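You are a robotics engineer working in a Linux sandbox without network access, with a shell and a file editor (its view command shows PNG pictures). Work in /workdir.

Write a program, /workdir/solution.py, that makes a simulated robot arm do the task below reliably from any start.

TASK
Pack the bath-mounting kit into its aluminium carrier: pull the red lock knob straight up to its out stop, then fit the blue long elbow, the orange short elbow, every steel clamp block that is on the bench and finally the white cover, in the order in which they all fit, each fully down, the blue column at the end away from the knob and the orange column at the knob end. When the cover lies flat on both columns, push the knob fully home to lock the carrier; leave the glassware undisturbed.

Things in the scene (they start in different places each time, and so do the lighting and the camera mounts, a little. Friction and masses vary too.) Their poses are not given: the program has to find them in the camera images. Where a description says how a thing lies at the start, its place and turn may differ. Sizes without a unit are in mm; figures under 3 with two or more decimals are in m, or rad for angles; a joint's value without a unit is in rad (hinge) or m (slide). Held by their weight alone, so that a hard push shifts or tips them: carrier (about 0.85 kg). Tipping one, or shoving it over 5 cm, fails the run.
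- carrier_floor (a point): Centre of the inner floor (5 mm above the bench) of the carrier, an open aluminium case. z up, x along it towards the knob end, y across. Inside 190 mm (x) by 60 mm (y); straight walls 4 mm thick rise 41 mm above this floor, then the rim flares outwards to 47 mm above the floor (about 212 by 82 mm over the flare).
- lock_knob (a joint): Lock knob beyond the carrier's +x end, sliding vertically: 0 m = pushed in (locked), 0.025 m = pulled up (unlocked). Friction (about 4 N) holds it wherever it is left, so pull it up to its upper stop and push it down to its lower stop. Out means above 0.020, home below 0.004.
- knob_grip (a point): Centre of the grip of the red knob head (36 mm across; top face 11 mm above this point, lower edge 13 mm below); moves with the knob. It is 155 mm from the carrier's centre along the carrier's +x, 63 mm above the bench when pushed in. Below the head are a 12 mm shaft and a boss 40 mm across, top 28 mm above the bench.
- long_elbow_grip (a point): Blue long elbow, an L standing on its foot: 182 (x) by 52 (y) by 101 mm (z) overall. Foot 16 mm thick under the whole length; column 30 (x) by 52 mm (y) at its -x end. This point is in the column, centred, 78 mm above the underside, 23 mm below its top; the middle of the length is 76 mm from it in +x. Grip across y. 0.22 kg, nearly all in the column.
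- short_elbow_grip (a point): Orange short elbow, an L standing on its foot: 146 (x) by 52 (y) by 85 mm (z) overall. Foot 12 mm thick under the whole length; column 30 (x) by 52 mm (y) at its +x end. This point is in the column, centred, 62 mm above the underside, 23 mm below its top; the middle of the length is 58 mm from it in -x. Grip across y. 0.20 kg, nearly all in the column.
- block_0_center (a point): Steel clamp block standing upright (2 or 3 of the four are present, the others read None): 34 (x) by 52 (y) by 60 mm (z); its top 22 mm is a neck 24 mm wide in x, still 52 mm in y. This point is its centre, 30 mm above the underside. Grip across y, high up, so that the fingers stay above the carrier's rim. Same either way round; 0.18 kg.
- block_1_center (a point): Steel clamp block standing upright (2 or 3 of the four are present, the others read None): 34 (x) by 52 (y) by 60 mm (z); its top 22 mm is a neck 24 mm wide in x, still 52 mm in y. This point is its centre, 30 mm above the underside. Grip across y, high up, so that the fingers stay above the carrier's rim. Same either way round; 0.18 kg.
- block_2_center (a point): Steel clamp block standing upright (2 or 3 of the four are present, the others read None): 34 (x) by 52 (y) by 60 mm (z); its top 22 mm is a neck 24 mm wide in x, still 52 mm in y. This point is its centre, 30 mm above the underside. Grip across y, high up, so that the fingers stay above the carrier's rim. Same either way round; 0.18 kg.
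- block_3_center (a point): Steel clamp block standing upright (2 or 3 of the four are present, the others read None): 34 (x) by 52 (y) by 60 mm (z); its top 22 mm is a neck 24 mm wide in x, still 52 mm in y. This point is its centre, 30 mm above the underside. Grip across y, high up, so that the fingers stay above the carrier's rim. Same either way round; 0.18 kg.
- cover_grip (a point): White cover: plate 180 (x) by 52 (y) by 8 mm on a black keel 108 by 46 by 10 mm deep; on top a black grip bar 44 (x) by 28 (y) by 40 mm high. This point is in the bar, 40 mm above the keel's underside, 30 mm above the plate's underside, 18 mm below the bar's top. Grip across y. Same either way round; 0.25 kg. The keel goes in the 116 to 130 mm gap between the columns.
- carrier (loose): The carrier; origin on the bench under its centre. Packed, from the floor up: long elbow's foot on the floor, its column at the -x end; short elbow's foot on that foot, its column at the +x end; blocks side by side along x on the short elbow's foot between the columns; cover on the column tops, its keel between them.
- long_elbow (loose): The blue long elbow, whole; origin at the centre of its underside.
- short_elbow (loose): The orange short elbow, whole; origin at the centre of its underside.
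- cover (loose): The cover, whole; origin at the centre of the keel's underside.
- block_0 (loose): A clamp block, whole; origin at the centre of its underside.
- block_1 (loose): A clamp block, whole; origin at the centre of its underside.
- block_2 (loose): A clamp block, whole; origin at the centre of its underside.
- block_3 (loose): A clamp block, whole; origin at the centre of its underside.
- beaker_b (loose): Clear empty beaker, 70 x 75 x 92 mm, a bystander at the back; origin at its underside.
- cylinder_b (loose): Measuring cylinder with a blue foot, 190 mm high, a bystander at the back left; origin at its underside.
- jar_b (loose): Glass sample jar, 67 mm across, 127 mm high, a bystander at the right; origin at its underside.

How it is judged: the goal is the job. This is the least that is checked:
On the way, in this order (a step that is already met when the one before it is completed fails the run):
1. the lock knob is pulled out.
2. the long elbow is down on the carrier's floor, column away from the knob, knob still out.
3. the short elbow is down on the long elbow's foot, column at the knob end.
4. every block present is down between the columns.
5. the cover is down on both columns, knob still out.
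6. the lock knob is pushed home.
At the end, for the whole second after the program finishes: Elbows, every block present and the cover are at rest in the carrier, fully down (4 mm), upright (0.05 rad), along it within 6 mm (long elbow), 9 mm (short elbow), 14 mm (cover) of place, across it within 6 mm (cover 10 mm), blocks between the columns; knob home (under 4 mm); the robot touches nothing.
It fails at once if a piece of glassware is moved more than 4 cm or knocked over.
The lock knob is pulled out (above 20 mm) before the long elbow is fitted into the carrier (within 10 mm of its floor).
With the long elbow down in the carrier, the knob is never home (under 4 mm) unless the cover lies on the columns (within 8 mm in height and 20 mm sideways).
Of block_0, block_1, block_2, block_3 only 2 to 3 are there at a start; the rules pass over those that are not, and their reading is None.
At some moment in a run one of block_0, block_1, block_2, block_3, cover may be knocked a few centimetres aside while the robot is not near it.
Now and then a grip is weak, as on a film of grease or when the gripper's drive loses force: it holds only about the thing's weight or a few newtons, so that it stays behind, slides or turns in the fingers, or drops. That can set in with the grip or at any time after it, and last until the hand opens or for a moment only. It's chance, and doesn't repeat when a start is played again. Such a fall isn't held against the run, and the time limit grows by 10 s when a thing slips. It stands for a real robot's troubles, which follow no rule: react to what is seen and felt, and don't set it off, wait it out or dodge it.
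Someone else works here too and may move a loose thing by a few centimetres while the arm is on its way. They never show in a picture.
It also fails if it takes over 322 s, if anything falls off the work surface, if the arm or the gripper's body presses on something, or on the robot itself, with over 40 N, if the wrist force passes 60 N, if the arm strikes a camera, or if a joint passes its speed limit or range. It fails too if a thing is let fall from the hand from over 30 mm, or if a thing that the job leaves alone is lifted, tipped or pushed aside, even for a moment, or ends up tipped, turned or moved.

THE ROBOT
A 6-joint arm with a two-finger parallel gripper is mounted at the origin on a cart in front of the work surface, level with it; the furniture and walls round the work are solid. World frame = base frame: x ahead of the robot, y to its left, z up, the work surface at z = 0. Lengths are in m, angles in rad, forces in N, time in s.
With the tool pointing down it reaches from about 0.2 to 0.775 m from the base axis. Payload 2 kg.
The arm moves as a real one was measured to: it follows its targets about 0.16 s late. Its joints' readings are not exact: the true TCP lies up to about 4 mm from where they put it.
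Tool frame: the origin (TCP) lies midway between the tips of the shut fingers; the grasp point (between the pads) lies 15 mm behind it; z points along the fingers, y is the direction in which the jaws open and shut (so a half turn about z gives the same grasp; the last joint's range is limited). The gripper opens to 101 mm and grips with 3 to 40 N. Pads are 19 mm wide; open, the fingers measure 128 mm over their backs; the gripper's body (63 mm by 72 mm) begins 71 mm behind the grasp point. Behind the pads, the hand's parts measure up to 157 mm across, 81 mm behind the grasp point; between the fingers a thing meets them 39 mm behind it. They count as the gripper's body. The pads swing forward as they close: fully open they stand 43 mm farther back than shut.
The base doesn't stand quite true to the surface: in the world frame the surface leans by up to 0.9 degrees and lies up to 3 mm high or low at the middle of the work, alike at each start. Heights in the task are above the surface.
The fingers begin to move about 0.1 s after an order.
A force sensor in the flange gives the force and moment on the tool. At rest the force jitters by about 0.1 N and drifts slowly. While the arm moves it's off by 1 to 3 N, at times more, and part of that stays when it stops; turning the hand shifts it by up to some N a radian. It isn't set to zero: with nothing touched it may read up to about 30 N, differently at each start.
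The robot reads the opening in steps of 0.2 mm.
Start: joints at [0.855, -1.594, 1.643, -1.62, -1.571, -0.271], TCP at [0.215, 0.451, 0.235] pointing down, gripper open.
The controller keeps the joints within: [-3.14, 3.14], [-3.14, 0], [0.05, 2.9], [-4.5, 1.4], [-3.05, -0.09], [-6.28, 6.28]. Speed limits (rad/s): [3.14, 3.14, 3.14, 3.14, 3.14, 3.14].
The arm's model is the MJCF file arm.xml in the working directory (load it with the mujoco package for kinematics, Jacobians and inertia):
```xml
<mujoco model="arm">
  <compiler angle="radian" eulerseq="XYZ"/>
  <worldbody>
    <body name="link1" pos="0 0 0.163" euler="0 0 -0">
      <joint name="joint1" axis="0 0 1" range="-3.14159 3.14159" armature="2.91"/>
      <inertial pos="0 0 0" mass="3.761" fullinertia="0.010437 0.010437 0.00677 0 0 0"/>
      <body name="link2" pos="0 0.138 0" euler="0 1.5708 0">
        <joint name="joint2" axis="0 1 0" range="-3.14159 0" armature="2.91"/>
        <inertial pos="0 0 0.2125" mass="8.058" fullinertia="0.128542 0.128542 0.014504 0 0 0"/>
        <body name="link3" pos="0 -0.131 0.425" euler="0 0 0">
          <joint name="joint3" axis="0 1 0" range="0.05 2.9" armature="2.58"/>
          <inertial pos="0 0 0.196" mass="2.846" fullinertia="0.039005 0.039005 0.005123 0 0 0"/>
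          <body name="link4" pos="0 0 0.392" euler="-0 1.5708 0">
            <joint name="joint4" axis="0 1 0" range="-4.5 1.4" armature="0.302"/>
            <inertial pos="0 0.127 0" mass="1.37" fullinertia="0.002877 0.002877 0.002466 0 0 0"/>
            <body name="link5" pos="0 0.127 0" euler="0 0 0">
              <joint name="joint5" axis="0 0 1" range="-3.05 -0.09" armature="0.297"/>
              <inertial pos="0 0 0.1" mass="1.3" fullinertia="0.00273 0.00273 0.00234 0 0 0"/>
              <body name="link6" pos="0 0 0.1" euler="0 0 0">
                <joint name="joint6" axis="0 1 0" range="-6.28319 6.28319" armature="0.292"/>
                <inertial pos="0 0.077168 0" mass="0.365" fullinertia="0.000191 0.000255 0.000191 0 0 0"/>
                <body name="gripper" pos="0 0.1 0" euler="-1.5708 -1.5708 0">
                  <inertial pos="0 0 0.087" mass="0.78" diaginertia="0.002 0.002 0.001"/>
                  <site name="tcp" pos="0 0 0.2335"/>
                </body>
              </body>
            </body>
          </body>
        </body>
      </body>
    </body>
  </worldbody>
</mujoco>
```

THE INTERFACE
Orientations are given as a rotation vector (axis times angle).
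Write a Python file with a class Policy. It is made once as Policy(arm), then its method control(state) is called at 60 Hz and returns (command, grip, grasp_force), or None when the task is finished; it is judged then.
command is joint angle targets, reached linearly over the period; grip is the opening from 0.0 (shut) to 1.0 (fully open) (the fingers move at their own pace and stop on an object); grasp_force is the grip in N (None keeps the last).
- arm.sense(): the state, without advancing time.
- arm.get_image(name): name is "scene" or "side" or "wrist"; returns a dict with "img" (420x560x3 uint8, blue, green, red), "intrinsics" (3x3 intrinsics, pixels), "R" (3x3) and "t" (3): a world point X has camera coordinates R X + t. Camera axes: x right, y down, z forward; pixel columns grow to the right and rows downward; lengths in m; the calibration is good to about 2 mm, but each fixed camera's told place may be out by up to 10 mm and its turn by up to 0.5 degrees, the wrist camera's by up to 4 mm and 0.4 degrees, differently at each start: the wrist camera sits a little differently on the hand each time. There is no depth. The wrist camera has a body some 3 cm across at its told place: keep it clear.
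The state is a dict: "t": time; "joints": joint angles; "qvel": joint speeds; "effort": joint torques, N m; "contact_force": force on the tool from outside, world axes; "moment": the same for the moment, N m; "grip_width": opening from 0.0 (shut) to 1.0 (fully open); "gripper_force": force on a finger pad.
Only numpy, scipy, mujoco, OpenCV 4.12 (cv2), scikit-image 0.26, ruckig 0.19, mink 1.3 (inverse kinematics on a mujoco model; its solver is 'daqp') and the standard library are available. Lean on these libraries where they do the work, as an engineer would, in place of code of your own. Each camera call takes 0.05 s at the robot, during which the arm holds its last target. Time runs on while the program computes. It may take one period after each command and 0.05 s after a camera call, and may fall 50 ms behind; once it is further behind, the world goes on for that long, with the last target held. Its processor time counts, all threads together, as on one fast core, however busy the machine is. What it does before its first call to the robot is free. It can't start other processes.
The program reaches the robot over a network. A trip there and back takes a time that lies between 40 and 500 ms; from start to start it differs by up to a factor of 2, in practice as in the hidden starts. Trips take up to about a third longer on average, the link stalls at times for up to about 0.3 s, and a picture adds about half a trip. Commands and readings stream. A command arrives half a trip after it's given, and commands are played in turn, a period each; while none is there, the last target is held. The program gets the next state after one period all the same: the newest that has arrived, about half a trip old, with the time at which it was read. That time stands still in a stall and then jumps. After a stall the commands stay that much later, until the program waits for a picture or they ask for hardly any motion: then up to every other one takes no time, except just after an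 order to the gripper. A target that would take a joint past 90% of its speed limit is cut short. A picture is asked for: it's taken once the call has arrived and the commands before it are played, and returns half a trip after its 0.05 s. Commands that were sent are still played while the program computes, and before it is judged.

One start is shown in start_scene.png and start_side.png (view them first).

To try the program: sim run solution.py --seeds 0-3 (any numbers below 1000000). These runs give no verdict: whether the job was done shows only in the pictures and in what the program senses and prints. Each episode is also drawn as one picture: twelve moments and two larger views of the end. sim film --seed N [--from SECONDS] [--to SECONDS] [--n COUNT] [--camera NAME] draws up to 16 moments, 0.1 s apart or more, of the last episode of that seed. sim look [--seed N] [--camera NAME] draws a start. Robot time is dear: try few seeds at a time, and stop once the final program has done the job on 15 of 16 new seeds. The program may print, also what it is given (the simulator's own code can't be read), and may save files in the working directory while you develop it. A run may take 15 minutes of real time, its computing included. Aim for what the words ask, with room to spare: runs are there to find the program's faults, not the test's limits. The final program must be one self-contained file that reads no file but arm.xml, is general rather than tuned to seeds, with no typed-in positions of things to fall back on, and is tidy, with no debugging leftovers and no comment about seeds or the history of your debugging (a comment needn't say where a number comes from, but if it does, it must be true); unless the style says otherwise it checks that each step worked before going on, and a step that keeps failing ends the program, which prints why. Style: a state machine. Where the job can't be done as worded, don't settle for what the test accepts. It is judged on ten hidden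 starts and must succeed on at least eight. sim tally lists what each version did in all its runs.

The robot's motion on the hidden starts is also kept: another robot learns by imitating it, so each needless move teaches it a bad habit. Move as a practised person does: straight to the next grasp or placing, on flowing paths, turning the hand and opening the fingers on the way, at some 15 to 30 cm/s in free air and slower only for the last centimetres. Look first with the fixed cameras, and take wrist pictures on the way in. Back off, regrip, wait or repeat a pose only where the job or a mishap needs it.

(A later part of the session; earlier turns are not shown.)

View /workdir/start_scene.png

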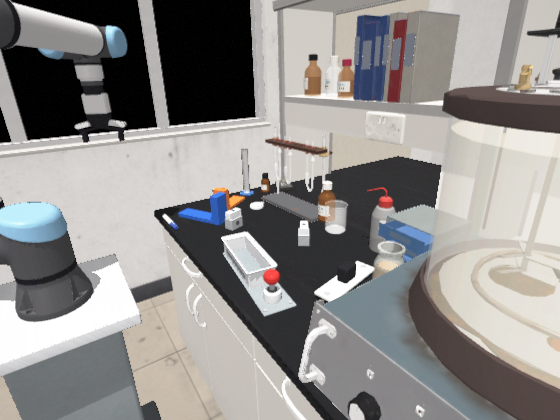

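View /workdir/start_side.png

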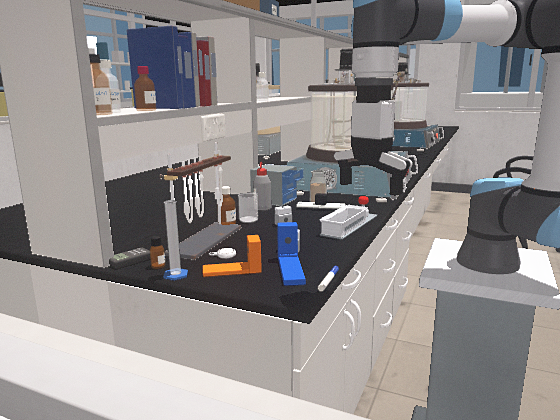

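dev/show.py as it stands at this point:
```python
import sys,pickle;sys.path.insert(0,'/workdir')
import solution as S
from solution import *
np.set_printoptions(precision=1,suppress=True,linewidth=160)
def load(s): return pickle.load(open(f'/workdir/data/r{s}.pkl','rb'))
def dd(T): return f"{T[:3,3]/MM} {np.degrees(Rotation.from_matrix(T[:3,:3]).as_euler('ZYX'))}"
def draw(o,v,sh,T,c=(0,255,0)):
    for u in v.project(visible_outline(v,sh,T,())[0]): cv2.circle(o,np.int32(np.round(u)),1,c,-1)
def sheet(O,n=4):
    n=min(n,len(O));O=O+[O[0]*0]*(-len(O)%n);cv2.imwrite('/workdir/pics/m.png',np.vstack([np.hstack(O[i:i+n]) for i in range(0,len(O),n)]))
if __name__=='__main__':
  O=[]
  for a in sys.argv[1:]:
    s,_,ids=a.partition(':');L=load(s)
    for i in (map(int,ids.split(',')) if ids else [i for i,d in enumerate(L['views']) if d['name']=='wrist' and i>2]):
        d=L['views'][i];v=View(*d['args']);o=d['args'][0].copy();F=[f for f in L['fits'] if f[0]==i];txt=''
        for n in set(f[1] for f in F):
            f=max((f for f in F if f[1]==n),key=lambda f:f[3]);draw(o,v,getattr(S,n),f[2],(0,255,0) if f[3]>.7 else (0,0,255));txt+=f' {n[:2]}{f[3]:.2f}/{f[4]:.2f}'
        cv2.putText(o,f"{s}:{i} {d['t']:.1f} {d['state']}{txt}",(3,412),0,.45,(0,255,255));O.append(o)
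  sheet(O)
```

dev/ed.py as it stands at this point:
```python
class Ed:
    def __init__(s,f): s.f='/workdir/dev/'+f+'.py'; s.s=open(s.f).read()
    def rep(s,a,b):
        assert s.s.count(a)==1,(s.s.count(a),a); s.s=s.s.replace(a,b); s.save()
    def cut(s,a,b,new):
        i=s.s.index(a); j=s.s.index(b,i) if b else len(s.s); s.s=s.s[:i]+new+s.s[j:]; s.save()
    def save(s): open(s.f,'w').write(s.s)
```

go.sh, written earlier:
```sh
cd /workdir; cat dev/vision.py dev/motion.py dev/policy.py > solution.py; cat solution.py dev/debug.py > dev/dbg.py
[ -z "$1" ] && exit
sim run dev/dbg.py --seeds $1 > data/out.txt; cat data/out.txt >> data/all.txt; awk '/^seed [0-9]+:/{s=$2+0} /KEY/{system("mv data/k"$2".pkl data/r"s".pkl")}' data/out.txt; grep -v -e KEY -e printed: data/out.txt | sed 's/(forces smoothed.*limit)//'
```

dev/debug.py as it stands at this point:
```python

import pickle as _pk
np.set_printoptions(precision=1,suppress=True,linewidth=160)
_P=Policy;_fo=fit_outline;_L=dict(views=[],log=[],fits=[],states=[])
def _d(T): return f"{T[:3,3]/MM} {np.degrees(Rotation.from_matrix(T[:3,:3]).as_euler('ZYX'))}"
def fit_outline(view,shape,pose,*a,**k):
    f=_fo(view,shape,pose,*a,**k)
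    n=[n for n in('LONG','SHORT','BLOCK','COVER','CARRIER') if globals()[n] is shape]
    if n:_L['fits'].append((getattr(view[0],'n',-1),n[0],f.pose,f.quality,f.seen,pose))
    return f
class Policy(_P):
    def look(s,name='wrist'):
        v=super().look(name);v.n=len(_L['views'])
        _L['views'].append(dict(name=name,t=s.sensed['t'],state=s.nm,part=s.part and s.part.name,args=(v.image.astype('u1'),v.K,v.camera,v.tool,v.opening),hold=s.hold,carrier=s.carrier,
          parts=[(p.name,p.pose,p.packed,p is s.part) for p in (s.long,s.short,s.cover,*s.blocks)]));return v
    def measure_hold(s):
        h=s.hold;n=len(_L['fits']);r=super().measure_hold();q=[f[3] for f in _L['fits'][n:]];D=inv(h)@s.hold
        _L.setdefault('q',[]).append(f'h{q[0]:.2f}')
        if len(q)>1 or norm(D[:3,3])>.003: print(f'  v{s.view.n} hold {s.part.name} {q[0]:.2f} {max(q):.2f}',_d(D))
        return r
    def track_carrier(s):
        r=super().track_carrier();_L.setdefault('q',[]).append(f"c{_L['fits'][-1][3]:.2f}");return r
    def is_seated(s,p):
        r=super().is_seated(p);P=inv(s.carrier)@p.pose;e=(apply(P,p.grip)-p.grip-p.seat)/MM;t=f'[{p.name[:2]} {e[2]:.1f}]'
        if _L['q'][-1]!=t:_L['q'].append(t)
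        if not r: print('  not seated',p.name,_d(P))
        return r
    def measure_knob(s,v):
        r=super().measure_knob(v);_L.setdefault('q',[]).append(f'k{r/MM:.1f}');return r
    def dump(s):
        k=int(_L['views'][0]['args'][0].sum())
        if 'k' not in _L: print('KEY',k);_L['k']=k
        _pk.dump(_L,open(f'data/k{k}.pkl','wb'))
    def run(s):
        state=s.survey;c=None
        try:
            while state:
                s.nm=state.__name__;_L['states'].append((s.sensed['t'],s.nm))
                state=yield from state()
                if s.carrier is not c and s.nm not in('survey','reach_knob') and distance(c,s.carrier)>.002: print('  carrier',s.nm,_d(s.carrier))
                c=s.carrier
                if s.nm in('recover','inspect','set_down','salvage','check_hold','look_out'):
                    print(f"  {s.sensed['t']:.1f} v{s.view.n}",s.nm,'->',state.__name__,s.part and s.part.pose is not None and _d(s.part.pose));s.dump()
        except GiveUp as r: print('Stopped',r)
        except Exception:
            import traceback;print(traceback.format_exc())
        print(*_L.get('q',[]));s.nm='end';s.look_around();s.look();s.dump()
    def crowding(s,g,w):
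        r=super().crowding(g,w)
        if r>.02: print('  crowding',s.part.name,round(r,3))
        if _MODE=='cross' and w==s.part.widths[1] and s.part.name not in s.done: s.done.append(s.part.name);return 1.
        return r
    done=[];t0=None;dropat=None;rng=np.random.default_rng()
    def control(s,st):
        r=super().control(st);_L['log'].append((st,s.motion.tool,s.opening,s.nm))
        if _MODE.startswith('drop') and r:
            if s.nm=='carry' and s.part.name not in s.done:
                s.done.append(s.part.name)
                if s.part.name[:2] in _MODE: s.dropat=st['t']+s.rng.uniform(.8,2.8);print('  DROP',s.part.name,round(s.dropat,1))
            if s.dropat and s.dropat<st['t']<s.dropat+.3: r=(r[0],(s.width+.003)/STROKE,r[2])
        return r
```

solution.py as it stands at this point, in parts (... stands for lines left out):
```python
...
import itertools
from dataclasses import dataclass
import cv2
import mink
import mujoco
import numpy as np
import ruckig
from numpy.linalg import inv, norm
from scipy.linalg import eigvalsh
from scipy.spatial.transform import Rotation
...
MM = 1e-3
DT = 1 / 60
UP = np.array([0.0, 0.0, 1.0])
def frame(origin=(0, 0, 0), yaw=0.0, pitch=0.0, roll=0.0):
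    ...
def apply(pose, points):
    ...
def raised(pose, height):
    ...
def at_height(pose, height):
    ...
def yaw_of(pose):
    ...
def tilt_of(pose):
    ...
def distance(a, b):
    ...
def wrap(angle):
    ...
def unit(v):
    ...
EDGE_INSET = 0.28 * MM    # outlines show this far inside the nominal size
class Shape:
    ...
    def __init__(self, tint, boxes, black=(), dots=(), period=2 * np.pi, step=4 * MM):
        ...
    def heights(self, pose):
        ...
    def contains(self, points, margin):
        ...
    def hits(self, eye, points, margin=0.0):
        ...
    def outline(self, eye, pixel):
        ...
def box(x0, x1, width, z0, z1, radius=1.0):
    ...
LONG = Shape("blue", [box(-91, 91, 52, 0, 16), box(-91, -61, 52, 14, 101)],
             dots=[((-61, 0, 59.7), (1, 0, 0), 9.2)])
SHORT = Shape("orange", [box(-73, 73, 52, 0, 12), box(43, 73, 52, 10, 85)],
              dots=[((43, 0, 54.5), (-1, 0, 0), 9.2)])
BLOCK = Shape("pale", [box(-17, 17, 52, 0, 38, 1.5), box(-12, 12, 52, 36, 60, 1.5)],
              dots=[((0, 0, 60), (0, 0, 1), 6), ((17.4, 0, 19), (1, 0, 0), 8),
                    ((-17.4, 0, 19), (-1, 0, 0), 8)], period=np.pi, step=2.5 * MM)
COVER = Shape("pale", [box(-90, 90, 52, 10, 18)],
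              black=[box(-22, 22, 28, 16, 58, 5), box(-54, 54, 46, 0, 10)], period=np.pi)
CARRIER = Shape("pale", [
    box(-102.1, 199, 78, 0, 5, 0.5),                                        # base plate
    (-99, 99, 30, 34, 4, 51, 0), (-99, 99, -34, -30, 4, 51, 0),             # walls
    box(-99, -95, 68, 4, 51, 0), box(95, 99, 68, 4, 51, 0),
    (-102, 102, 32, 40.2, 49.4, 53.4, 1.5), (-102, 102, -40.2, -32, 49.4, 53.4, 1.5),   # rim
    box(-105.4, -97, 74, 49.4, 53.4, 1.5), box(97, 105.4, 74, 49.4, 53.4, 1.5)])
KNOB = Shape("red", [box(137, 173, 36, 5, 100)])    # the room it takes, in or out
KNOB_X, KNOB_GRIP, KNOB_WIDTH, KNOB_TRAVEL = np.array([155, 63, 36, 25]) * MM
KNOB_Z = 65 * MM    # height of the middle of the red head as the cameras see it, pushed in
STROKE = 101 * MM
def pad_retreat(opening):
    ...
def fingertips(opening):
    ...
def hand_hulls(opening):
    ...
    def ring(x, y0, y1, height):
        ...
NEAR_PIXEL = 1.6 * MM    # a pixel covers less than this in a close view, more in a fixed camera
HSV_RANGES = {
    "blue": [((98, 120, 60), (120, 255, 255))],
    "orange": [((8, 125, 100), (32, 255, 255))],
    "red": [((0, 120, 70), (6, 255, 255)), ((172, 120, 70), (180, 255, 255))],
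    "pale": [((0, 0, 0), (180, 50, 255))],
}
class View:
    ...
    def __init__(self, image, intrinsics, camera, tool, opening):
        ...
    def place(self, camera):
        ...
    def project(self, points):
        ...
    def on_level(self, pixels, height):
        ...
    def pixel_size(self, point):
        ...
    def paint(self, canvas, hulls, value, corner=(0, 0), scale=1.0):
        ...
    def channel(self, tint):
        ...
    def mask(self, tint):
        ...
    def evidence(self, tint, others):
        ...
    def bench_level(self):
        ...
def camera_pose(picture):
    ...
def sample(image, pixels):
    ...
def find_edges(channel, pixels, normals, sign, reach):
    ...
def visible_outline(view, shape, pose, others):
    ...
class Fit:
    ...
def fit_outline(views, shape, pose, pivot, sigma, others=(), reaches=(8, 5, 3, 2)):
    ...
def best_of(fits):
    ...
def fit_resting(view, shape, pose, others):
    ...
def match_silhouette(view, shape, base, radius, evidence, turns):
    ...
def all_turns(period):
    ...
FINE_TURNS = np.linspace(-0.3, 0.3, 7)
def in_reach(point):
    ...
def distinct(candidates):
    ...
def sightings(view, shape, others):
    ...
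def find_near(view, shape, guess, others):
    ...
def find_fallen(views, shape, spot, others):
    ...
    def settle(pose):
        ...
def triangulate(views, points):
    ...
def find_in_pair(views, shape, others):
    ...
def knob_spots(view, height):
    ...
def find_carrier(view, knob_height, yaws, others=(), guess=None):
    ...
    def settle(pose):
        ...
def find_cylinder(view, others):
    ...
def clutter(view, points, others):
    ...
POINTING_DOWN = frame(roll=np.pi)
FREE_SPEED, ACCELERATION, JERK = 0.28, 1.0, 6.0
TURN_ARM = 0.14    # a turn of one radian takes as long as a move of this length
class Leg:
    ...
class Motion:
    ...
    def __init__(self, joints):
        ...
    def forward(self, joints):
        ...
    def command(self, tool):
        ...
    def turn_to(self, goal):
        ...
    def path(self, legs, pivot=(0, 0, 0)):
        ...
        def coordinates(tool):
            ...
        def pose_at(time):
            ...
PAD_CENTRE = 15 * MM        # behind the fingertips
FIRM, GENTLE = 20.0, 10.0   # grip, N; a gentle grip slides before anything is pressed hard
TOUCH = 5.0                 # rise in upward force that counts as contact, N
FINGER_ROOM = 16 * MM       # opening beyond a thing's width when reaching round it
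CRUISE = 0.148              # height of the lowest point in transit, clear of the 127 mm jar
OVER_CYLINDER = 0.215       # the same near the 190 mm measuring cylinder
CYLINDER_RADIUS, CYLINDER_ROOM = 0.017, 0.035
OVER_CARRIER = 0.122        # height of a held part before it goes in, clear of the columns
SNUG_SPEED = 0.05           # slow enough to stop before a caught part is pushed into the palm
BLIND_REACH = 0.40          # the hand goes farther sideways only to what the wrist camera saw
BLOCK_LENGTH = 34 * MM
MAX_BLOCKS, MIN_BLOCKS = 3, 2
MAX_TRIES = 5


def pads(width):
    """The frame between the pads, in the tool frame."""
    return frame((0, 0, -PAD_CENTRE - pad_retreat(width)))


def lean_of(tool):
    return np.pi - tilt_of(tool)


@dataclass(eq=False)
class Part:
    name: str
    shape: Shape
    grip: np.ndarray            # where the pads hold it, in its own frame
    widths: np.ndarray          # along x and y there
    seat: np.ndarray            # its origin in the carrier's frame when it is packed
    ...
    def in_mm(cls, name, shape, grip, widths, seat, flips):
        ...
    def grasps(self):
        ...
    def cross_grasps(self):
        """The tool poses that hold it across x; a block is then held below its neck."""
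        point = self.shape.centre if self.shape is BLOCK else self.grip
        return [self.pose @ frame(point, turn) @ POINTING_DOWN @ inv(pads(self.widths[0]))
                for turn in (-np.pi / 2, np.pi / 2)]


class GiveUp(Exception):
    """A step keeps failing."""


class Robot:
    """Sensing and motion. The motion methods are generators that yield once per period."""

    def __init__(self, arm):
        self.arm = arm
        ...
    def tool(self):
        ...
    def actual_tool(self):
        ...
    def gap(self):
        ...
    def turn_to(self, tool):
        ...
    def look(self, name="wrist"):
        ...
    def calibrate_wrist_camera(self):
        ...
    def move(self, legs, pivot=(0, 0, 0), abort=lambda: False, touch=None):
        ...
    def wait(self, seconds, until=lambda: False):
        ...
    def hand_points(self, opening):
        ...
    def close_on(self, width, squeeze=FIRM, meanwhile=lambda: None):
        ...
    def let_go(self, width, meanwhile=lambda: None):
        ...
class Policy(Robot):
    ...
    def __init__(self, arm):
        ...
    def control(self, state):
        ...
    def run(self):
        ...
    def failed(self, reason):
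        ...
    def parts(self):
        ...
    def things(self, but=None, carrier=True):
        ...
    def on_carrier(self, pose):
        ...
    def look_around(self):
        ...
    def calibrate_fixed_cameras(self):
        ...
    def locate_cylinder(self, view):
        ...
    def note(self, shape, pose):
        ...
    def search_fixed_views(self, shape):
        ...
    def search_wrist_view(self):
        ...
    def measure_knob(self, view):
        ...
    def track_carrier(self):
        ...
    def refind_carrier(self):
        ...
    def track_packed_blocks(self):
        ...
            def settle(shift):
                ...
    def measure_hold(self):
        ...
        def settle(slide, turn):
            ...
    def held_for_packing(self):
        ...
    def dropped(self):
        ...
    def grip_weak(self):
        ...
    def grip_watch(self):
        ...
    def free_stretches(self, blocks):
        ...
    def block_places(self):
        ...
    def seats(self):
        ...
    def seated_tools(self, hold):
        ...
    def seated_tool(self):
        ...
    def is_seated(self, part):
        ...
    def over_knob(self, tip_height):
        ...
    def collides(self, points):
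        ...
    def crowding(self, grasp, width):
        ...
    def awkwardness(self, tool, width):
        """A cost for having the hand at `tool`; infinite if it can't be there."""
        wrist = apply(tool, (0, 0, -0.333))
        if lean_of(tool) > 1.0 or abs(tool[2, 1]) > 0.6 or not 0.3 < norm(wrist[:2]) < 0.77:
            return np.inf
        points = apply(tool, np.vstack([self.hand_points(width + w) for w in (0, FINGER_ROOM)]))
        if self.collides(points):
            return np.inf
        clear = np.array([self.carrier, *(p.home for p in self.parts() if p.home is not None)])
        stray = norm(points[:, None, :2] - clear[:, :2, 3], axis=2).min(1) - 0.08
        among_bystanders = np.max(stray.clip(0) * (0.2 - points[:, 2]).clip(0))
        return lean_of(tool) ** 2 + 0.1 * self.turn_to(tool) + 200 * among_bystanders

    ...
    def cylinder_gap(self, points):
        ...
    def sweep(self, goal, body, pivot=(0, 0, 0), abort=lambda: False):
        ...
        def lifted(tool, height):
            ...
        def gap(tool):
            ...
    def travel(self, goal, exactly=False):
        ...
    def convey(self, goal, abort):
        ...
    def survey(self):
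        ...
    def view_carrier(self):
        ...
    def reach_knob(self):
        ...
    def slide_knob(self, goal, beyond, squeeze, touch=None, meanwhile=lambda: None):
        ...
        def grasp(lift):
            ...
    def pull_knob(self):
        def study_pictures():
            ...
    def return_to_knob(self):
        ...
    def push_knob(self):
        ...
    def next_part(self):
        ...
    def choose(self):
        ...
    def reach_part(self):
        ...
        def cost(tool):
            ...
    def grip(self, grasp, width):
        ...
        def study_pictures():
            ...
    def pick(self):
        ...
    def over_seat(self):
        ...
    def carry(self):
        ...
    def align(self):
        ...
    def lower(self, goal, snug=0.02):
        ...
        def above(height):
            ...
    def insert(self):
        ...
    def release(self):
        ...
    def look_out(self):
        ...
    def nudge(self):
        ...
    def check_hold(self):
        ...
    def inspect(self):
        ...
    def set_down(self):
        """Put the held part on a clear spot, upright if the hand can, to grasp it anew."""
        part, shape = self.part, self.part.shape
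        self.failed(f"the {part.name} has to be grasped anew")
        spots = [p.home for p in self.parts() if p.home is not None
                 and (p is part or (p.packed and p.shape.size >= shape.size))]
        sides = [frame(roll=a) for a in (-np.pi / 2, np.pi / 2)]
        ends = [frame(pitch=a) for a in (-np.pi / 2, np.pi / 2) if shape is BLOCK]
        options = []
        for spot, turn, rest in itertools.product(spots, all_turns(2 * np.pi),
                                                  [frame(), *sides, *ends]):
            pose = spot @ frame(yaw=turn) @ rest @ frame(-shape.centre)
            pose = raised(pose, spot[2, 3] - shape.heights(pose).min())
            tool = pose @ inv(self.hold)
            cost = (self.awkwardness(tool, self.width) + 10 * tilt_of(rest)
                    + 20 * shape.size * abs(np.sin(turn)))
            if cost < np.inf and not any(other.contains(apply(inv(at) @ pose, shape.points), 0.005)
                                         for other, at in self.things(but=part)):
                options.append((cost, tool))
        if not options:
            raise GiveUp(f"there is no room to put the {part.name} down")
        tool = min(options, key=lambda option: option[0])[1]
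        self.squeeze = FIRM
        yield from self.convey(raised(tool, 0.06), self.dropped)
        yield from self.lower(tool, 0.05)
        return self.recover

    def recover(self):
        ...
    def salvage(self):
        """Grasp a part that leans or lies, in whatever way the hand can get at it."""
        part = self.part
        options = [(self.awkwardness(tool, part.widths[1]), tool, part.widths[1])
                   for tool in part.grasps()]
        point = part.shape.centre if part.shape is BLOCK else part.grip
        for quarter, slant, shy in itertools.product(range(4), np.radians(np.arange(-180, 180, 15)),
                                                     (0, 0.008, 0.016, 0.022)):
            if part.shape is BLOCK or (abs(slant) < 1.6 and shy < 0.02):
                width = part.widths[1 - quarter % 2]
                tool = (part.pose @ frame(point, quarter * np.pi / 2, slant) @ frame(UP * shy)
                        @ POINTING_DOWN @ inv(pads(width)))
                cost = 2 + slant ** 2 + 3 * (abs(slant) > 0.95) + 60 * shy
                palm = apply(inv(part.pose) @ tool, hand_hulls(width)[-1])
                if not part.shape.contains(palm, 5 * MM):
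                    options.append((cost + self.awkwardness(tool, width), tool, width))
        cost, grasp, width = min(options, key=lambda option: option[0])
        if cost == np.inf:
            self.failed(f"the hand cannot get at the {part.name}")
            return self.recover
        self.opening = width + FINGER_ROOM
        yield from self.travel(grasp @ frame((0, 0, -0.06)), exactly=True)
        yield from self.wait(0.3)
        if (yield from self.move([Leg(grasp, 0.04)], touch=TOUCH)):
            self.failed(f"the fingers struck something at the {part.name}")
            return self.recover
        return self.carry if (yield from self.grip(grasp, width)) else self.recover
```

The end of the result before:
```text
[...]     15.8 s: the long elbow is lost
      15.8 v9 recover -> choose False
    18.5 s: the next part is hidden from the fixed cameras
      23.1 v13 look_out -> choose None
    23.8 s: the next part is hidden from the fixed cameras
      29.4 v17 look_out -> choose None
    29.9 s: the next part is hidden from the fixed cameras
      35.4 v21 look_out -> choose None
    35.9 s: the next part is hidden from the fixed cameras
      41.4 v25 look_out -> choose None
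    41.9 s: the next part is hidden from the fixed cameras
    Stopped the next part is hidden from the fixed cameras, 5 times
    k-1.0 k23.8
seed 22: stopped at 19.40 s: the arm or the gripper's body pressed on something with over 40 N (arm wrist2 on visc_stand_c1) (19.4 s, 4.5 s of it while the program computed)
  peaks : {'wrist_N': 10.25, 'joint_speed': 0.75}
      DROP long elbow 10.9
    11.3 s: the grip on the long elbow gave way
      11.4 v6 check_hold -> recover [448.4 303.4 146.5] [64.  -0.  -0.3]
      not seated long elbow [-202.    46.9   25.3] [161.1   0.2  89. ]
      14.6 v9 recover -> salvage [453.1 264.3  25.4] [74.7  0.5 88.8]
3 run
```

```bash
cd /workdir; python dev/show.py 20:9,10,11,13 21:8,9,10 22:9; sim film --seed 22 --from 16 --to 19.4 --n 4 --camera side
```

View /workdir/pics/m.png

View /workdir/pics/part_4_22.png

```text
picture: /workdir/pics/part_4_22.png
```

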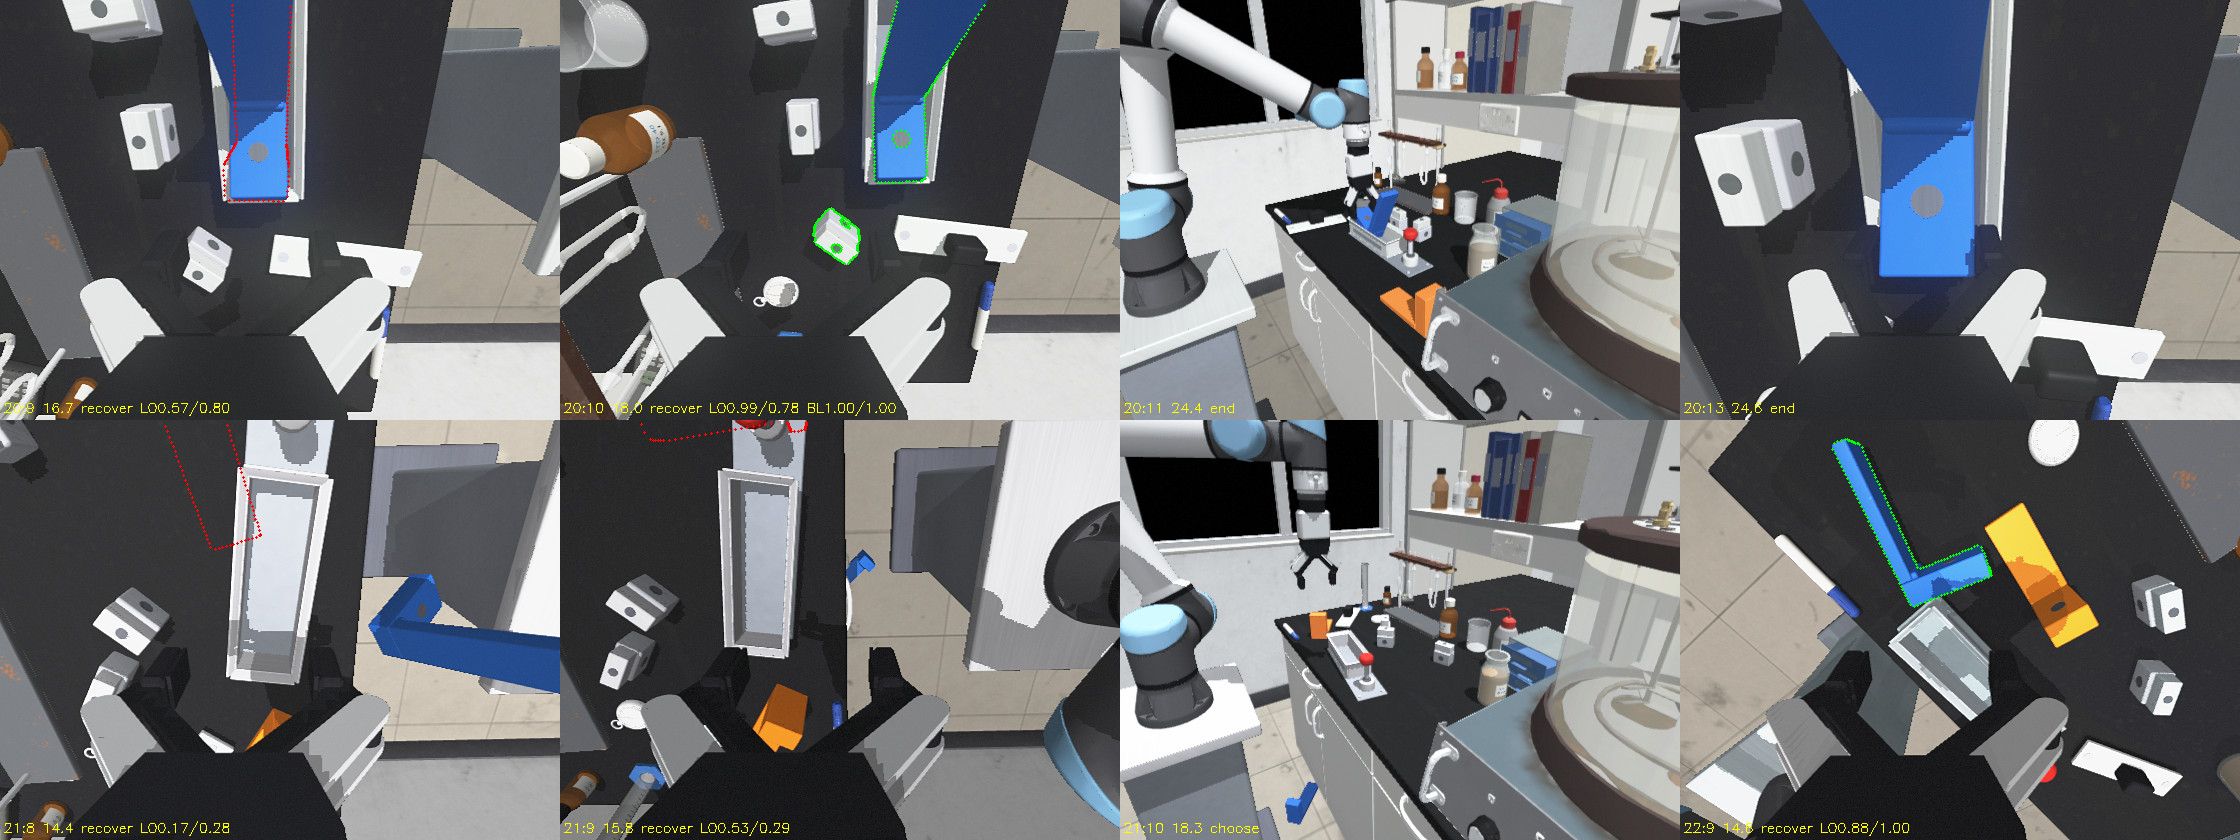

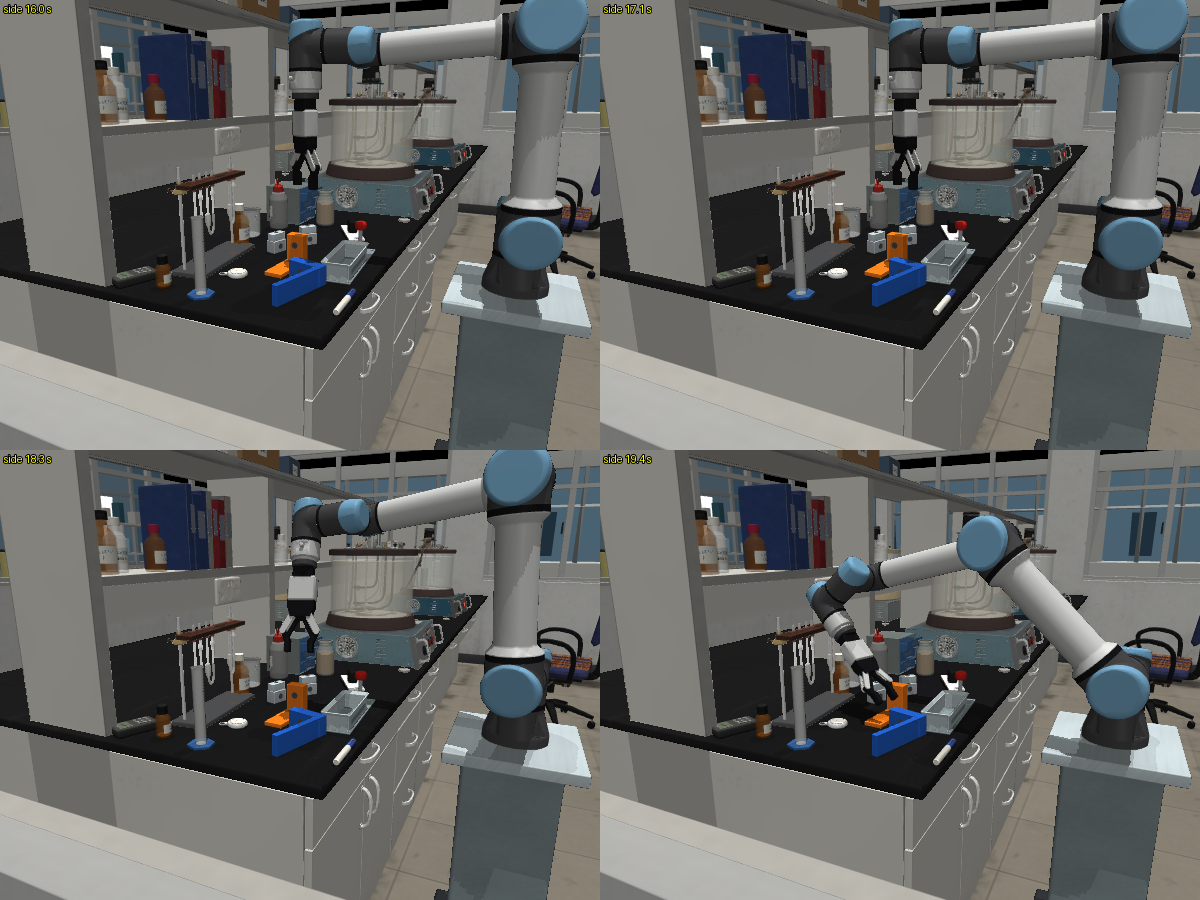

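```bash
cd /workdir; cat > dev/fake.py <<'E'
from show import *
def make(s,i):
    L=load(s);d=L['views'][i];st=min((r[0] for r in L['log']),key=lambda x:abs(x['t']-d['t']))
    class A:
        def sense(s): return st
    P=Policy(A());v=View(*d['args']);P.view=v;P.mount=inv(v.tool)@v.camera;P.carrier=d['carrier'];P.hold=d['hold'];P.width=v.opening
    for n,T,pk,c in d['parts']:
        if n=='clamp block': p=Part.in_mm("clamp block", BLOCK, (0, 0, 45), (34, 52), (0, 0, 33),(0, np.pi));P.blocks.append(p)
        else: p=[p for p in P.parts() if p.name==n][0]
        p.pose,p.packed=T,pk
        if c:P.part=p
    P.locate_cylinder(View(*L['views'][1]['args']))
    return P,L
if __name__=='__main__':
    P,L=make(20,13);print(dd(P.hold),np.degrees(lean_of(P.hold)),P.cylinder/MM,[(p.name,dd(p.pose)) for p in P.parts() if p.pose is not None])
    P.long.home=max((f for f in L['fits'] if f[0]==6 and f[1]=='LONG'),key=lambda f:f[3])[2];print(dd(P.long.home))
    for t in all_turns(6.28):
        pose=P.long.home@frame(yaw=t);tool=pose@inv(P.hold);pts=apply(tool,P.hand_points(.06))
        print(round(t,1),P.awkwardness(tool,.052),norm(apply(tool,(0,0,-.333))[:2]).round(2),P.collides(pts),[o.contains(apply(inv(at)@pose,LONG.points),.005) for o,at in P.things(but=P.part)])
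E
python dev/fake.py
```

```text
[107.3   0.  -33.1] [  0.  60. 180.] 59.999999999999986 [661.5 340.9   5. ] [('long elbow', '[ 511.5 -103.6   88.8] [-89.9 -61.8   1.3]'), ('short elbow', '[ 401.5 -374.8    0.5] [-87.4  -0.2   0. ]'), ('clamp block', '[ 628.1 -134.     2.6] [98.4  0.1  0.1]'), ('clamp block', '[615.4 -32.1   1.8] [ 2.2  0.1 -0. ]'), ('clamp block', '[577.6 113.2   1. ] [50.9 -0.  -0.1]'), ('cover', '[409.6 125.4  -0.4] [172.4  -0.    0.1]')]
[462.5 334.4  -0.1] [ 7.4 -0.2 -0.4]
0.0 inf 0.76 False [np.False_, np.False_, np.False_, np.False_, np.False_, np.False_, np.False_]
0.4 inf 0.78 False [np.False_, np.False_, np.False_, np.False_, np.False_, np.False_, np.False_]
0.8 inf 0.77 False [np.False_, np.False_, np.False_, np.False_, np.False_, np.False_, np.False_]
1.2 inf 0.74 False [np.False_, np.False_, np.False_, np.False_, np.False_, np.False_, np.False_]
1.6 inf 0.69 False [np.False_, np.False_, np.False_, np.False_, np.False_, np.False_, np.False_]
2.0 inf 0.63 False [np.False_, np.False_, np.False_, np.False_, np.False_, np.False_, np.False_]
2.4 inf 0.55 False [np.False_, np.False_, np.False_, np.False_, np.False_, np.False_, np.False_]
2.7 inf 0.47 False [np.False_, np.False_, np.False_, np.False_, np.False_, np.False_, np.False_]
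3.1 inf 0.4 False [np.False_, np.False_, np.False_, np.False_, np.False_, np.False_, np.False_]
3.5 inf 0.37 False [np.False_, np.False_, np.False_, np.False_, np.False_, np.False_, np.False_]
3.9 inf 0.38 False [np.False_, np.False_, np.False_, np.False_, np.False_, np.False_, np.False_]
4.3 inf 0.43 False [np.False_, np.False_, np.False_, np.False_, np.False_, np.False_, np.False_]
4.7 inf 0.51 False [np.False_, np.False_, np.False_, np.False_, np.False_, np.False_, np.False_]
5.1 inf 0.59 False [np.False_, np.False_, np.False_, np.False_, np.False_, np.False_, np.False_]
5.5 inf 0.66 False [np.False_, np.False_, np.False_, np.False_, np.False_, np.False_, np.False_]
5.9 inf 0.72 False [np.False_, np.False_, np.False_, np.False_, np.False_, np.False_, np.False_]
```

```bash
cd /workdir/dev; python - <<'E'
from ed import Ed
p=Ed('policy')
p.rep('''        wrist = apply(tool, (0, 0, -0.333))
        if lean_of(tool) > 1.0 or abs(tool[2, 1]) > 0.6 or not 0.3 < norm(wrist[:2]) < 0.77:
''','''        if not arm_can_take(tool):
''')
p.rep("@dataclass(eq=False)",'''def arm_can_take(tool):
    """Whether a leaning hand keeps the arm's wrist above the things and off the furniture."""
    if lean_of(tool) < 0.2:
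        return in_reach(tool[:3, 3])
    wrist = apply(tool, (0, 0, -0.333))
    forearm = wrist + 0.1 * unit(np.cross(np.cross(UP, wrist), tool[:3, 2]))
    return (lean_of(tool) < MAX_LEAN and abs(tool[2, 1]) < 0.6 and 0.3 < norm(wrist[:2]) < 0.74
            and wrist[0] < 0.65 and wrist[1] > -0.45 and min(wrist[2], forearm[2]) > 0.19)


@dataclass(eq=False)''')
p.rep("BLOCK_LENGTH = ","MAX_LEAN = 1.08             # of the hand, from the vertical\nBLOCK_LENGTH = ")
p.cut("        options = [(self.awkwardness(tool, part.widths[1])","        if cost == np.inf",'''        options = [(0.0, tool, part.widths[1]) for tool in part.grasps()] + part.slanted_grasps()
        cost, grasp, width = np.inf, None, None
        for price, tool, span in sorted(options, key=lambda option: option[0]):
            if price < cost and (total := price + self.awkwardness(tool, span)) < cost:
                cost, grasp, width = total, tool, span
''')
p.rep("\n\nclass GiveUp",'''
    def slanted_grasps(self):
        """(cost, tool pose, width) of other ways to hold it, from which it has to be put down."""
        point, limit = (self.shape.centre, 180) if self.shape is BLOCK else (self.grip, 120)
        options = []
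        for quarter, slant, shy in itertools.product(
                range(4), np.radians(range(-limit, limit + 1, 15)), (0, 0.008, 0.016)):
            width = self.widths[1 - quarter % 2]
            tool = (frame(point, quarter * np.pi / 2, slant) @ frame(UP * shy)
                    @ POINTING_DOWN @ inv(pads(width)))
            hand = apply(tool, np.vstack(hand_hulls(width)[4:]))
            if not self.shape.contains(hand, 0.0):
                cost = 2 + slant ** 2 + 3 * (abs(slant) > MAX_LEAN) + 60 * shy
                options.append((cost, self.pose @ tool, width))
        return options


class GiveUp''')
p.rep('''            cost = (self.awkwardness(tool, self.width) + 10 * tilt_of(rest)
                    + 20 * shape.size * abs(np.sin(turn)))
''','''            cost = self.awkwardness(tool, self.width) + 20 * shape.size * abs(np.sin(turn))
            if tilt_of(rest):
                next_wrist = apply(pose, part.grip + 0.25 * UP)
                cost += 15 + 10 * norm(next_wrist[:2] - self.carrier[:2, 3])
''')
d=Ed('debug')
d.rep("    done=[]",'''    def block_places(s):
        r=super().block_places()
        if _MODE=='nudge' and not any(b.packed for b in s.blocks): return (r[0]+.022,)*2
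        return r
    done=[]''')
d.rep("'look_out'):","'look_out','nudge'):")
E
bash go.sh 18 nudge | grep -v drawn;  bash go.sh 25-28 "drop cl co" | grep -v drawn
```

```text
seed 18: ran (71.95 s, 2.08 s of it while the program computed)
  peaks : {'wrist_N': 23.19, 'joint_speed': 0.6}; upsets: ['long_elbow was moved 35 mm at 7.8 s', 'block_1 knocked at 8.0 s']
      v7 hold long elbow 1.00 1.00 [-8.3 -0.4 -9.3] [-0.2  5.5 -0. ]
    13.0 s: the long elbow has shifted in the fingers
    13.0 s: the long elbow has to be grasped anew
      17.2 v7 set_down -> recover [ 477.5 -342.7    6.8] [-96.8  -0.1   0.3]
      not seated long elbow [345.3 103.9   3.7] [2.  0.2 0.1]
      17.8 v8 recover -> pick [ 477.9 -344.3    8.7] [-96.5  -0.1   0.3]
      v14 hold clamp block 0.68 0.73 [-1.   0.1  4.1] [ 0.  -0.6 -0. ]
      47.4 v16 nudge -> insert [424.9 -10.8 127.2] [-96.9  -1.1   0.2]
    The kit is packed and locked.
    k-2.3 k22.6 h1.00 [lo -0.9] h1.00 c1.00 [lo 1.0] h1.00 c1.00 [sh 1.3] h0.96 c1.00 h0.68 [cl -2.6] h0.96 c1.00 [cl 1.5] h0.94 c1.00 [cl -0.7] h0.96 c1.00 [co 2.5] c1.00 k22.4 k-1.4
1 run
seed 25: ran (61.12 s, 9.73 s of it while the program computed)
  peaks : {'wrist_N': 21.36, 'joint_speed': 0.63}
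      DROP clamp block 30.2
      not seated clamp block [-39.    0.1  89.3] [180.   0.   0.]
      not seated clamp block [-52.2   6.3  92.9] [-174.9   13.3 -150.8]
      33.5 v15 recover -> salvage [461.7 -32.6  97.3] [  92.6   13.5 -150.9]
    33.5 s: the hand cannot get at the clamp block
      33.5 v15 salvage -> recover [461.7 -32.6  97.3] [  92.6   13.5 -150.9]
      not seated clamp block [-52.4   6.7  93.6] [-175.2   12.4 -151.1]
      37.5 v18 recover -> salvage [462.2 -32.4  98.1] [  92.4   12.6 -151.1]
    37.5 s: the hand cannot get at the clamp block
      37.5 v18 salvage -> recover [462.2 -32.4  98.1] [  92.4   12.6 -151.1]
      not seated clamp block [-51.3   3.1  93.3] [  6.9  -6.4 169.7]
      41.4 v21 recover -> salvage [458.5 -33.4  97.7] [-85.5  -6.6 169.8]
    46.9 s: the fingers missed the clamp block
      47.2 v21 salvage -> recover [458.5 -33.4  97.7] [-85.5  -6.6 169.8]
      not seated clamp block [-48.4   6.8  82.3] [-176.    10.2 -153.4]
      50.1 v24 recover -> salvage [462.1 -36.5  86.8] [  91.6   10.3 -153.4]
    50.1 s: the hand cannot get at the clamp block
      50.1 v24 salvage -> recover [462.1 -36.5  86.8] [  91.6   10.3 -153.4]
      not seated clamp block [-48.6 -14.9  41.7] [ -0.2   0.6 -23.9]
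      54.4 v27 recover -> salvage [440.5 -35.5  46.1] [-92.6   0.5 -23.8]
    54.4 s: the hand cannot get at the clamp block
      54.4 v27 salvage -> recover [440.5 -35.5  46.1] [-92.6   0.5 -23.8]
      not seated clamp block [-48.3 -15.   41.8] [179.2   0.2  24.3]
      58.0 v30 recover -> salvage [440.3 -35.8  46.2] [86.8  0.4 24.3]
    58.0 s: the hand cannot get at the clamp block
    Stopped the hand cannot get at the clamp block, 5 times
    k-1.4 k23.3 h1.00 c0.82 [lo -0.7] h1.00 c1.00 [sh -0.1] h1.00 c1.00 [cl 56.3] [cl -23.3] [cl -22.8] [cl -28.7] [cl -35.2] [cl 4.8]
seed 26: ran (85.7 s, 13.24 s of it while the program computed)
  peaks : {'wrist_N': 21.96, 'joint_speed': 0.74}; upsets: ['block_1 knocked at 58.0 s']
      DROP clamp block 28.2
    28.9 s: the grip on the clamp block gave way
      not seated clamp block [26.1 23.5 66.8] [ 90.3  -4.2 179.5]
      31.8 v14 recover -> salvage [ 422.7 -186.3   71.6] [  4.8  -4.2 179. ]
    31.8 s: the hand cannot get at the clamp block
      31.8 v14 salvage -> recover [ 422.7 -186.3   71.6] [  4.8  -4.2 179. ]
      not seated clamp block [22.3 22.5 50.4] [-90.2   0.2 157.8]
      35.6 v17 recover -> salvage [ 421.4 -182.7   55.2] [-175.7    0.2  158.3]
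    35.6 s: the hand cannot get at the clamp block
      35.6 v17 salvage -> recover [ 421.4 -182.7   55.2] [-175.7    0.2  158.3]
      not seated clamp block [ 25.9 -28.7  44.9] [-89.8 -82.    1. ]
      39.4 v20 recover -> salvage [ 370.7 -190.4   49.7] [-179.1  -82.     4.8]
    39.4 s: the hand cannot get at the clamp block
      39.4 v20 salvage -> recover [ 370.7 -190.4   49.7] [-179.1  -82.     4.8]
      not seated clamp block [24.3 11.2 56.6] [  92.1    5.8 -159. ]
      43.1 v23 recover -> salvage [ 410.3 -185.6   61.5] [   6.5    5.8 -159.5]
    43.1 s: the hand cannot get at the clamp block
      43.1 v23 salvage -> recover [ 410.3 -185.6   61.5] [   6.5    5.8 -159.5]
    46.6 s: the clamp block is lost
      46.6 v26 recover -> choose False
    56.6 s: the next part is hidden from the fixed cameras
      61.2 v32 look_out -> choose None
    62.5 s: the next part is hidden from the fixed cameras
      68.1 v36 look_out -> choose None
    69.5 s: the next part is hidden from the fixed cameras
      75.3 v40 look_out -> choose None
    76.7 s: the next part is hidden from the fixed cameras
      82.3 v44 look_out -> choose None
    83.7 s: the next part is hidden from the fixed cameras
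    Stopped the next part is hidden from the fixed cameras, 5 times
    k-3.6 k21.0 h1.00 c1.00 [lo -0.9] h1.00 c1.00 [sh 0.6] h0.97 c1.00 [cl -56.1] [cl -69.3] [cl -26.9] [cl -63.2] h0.70 c1.00 [cl 0.7]
seed 27: ran (51.46 s, 8.65 s of it while the program computed)
  peaks : {'wrist_N': 23.69, 'joint_speed': 0.65}; upsets: ['long_elbow was moved 32 mm at 2.4 s']
      DROP clamp block 29.7
    30.2 s: the grip on the clamp block gave way
      not seated clamp block [-23.1  -0.4  51.1] [-154.7   89.  -156.8]
      33.2 v14 recover -> salvage [428.2  35.7  53. ] [ 100.2   89.4 -169.2]
    33.2 s: the hand cannot get at the clamp block
      33.2 v14 salvage -> recover [428.2  35.7  53. ] [ 100.2   89.4 -169.2]
      not seated clamp block [-23.4  -0.8  51.5] [-165.5   88.3 -167.8]
      37.1 v17 recover -> salvage [427.8  36.1  53.4] [  92.6   88.7 -176.9]
    37.1 s: the hand cannot get at the clamp block
      37.1 v17 salvage -> recover [427.8  36.1  53.4] [  92.6   88.7 -176.9]
      not seated clamp block [-23.3  -0.7  51. ] [-155.8   88.  -158. ]
      40.9 v20 recover -> salvage [427.9  35.9  52.9] [ 106.4   88.5 -163.1]
    40.9 s: the hand cannot get at the clamp block
      40.9 v20 salvage -> recover [427.9  35.9  52.9] [ 106.4   88.5 -163.1]
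      not seated clamp block [-23.3  -1.2  51.1] [-126.4   86.8 -128.2]
      44.6 v23 recover -> salvage [427.4  35.9  53. ] [ 142.8   87.3 -126.2]
    44.6 s: the hand cannot get at the clamp block
      44.6 v23 salvage -> recover [427.4  35.9  53. ] [ 142.8   87.3 -126.2]
      not seated clamp block [-23.   -0.8  50.5] [  3.5 -88.1 179. ]
      48.3 v26 recover -> salvage [427.8  35.6  52.3] [ -99.5  -88.4 -170.8]
    48.3 s: the hand cannot get at the clamp block
    Stopped the hand cannot get at the clamp block, 5 times
    k-0.7 k24.0 h1.00 c1.00 [lo 2.0] h1.00 c1.00 [sh 0.4] h0.94 c1.00 [cl -27.6] [cl -27.8] [cl -28.4] [cl -28.5] [cl -29.1]
seed 28: ran (85.38 s, 5.81 s of it while the program computed)
  peaks : {'wrist_N': 25.8, 'joint_speed': 0.85}; upsets: ['block_3 knocked at 30.9 s']
      DROP clamp block 28.2
    28.6 s: the grip on the clamp block gave way
      not seated clamp block [-23.   -3.   93.6] [   2.1   -1.  -176.5]
      31.2 v14 recover -> salvage [429.9 -86.2  98. ] [ -96.8   -1.1 -176.2]
      36.9 v14 salvage -> carry [429.9 -86.2  98. ] [ -96.8   -1.1 -176.2]
    36.9 s: the clamp block has to be grasped anew
      41.1 v14 set_down -> recover [ 576.6 -140.4   30.5] [108.8 -89.9 173.3]
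      not seated clamp block [-48.3 130.3  16.6] [-31.3  89.2 -50. ]
      44.6 v17 recover -> salvage [565.9 -82.   21.7] [-107.7   89.3  -27.5]
      49.4 v17 salvage -> carry [565.9 -82.   21.7] [-107.7   89.3  -27.5]
    49.4 s: the clamp block has to be grasped anew
      53.2 v17 set_down -> recover [ 586.8 -255.8   11.5] [-96.8  -0.5   0.3]
      not seated clamp block [120.7 177.9   2.4] [ 2.6 -0.2 -0.2]
      53.6 v18 recover -> reach_part [ 586.7 -256.4    7.9] [-96.3  -0.2   0.1]
      v23 hold clamp block 0.83 0.83 [-1.8  0.1  3.7] [ 0.   0.1 -0. ]
      DROP cover 76.5
    76.9 s: the grip on the cover gave way
    The kit is packed and locked.
    k-0.2 k24.7 h1.00 c0.82 [lo -0.1] h1.00 c1.00 [sh 0.5] h1.00 c1.00 [cl -29.3] [cl -61.0] [cl -30.6] h0.75 c1.00 [cl 1.0] h0.98 c1.00 h0.83 [cl -3.0] h1.00 c1.00 h0.85 [co 0.1] c0.99 k23.7 k-0.2
4 run
```

```bash
cd /workdir; python dev/show.py 25:14,15,27 26:13,14 27:14 28:14 18:14; python - <<'E'
import sys;sys.path.insert(0,'dev')
from show import *
for s,a,b in((18,10.2,13),(24,20,22.9)):
  print([(round(r[0]['t'],2),round(r[0]['gripper_force']),round(r[0]['grip_width']*101,1)) for _,g in itertools.groupby([r for r in load(s)['log'] if a<r[0]['t']<b],key=lambda r:round(r[0]['gripper_force'])) for r in [next(g)]])
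E
```

View /workdir/pics/m.png

```text
[(10.24, 23, 51.7), (10.47, 22, 51.7)]
[(20.01, 0, 58.7), (20.06, 1, 52.3), (20.07, 17, 51.9), (20.09, 23, 51.7), (20.71, 22, 51.7), (21.44, 23, 51.7), (21.66, 22, 51.7), (21.85, 23, 51.7), (21.99, 22, 51.7), (22.0, 18, 51.9), (22.02, 16, 51.9), (22.03, 29, 51.7)]
```

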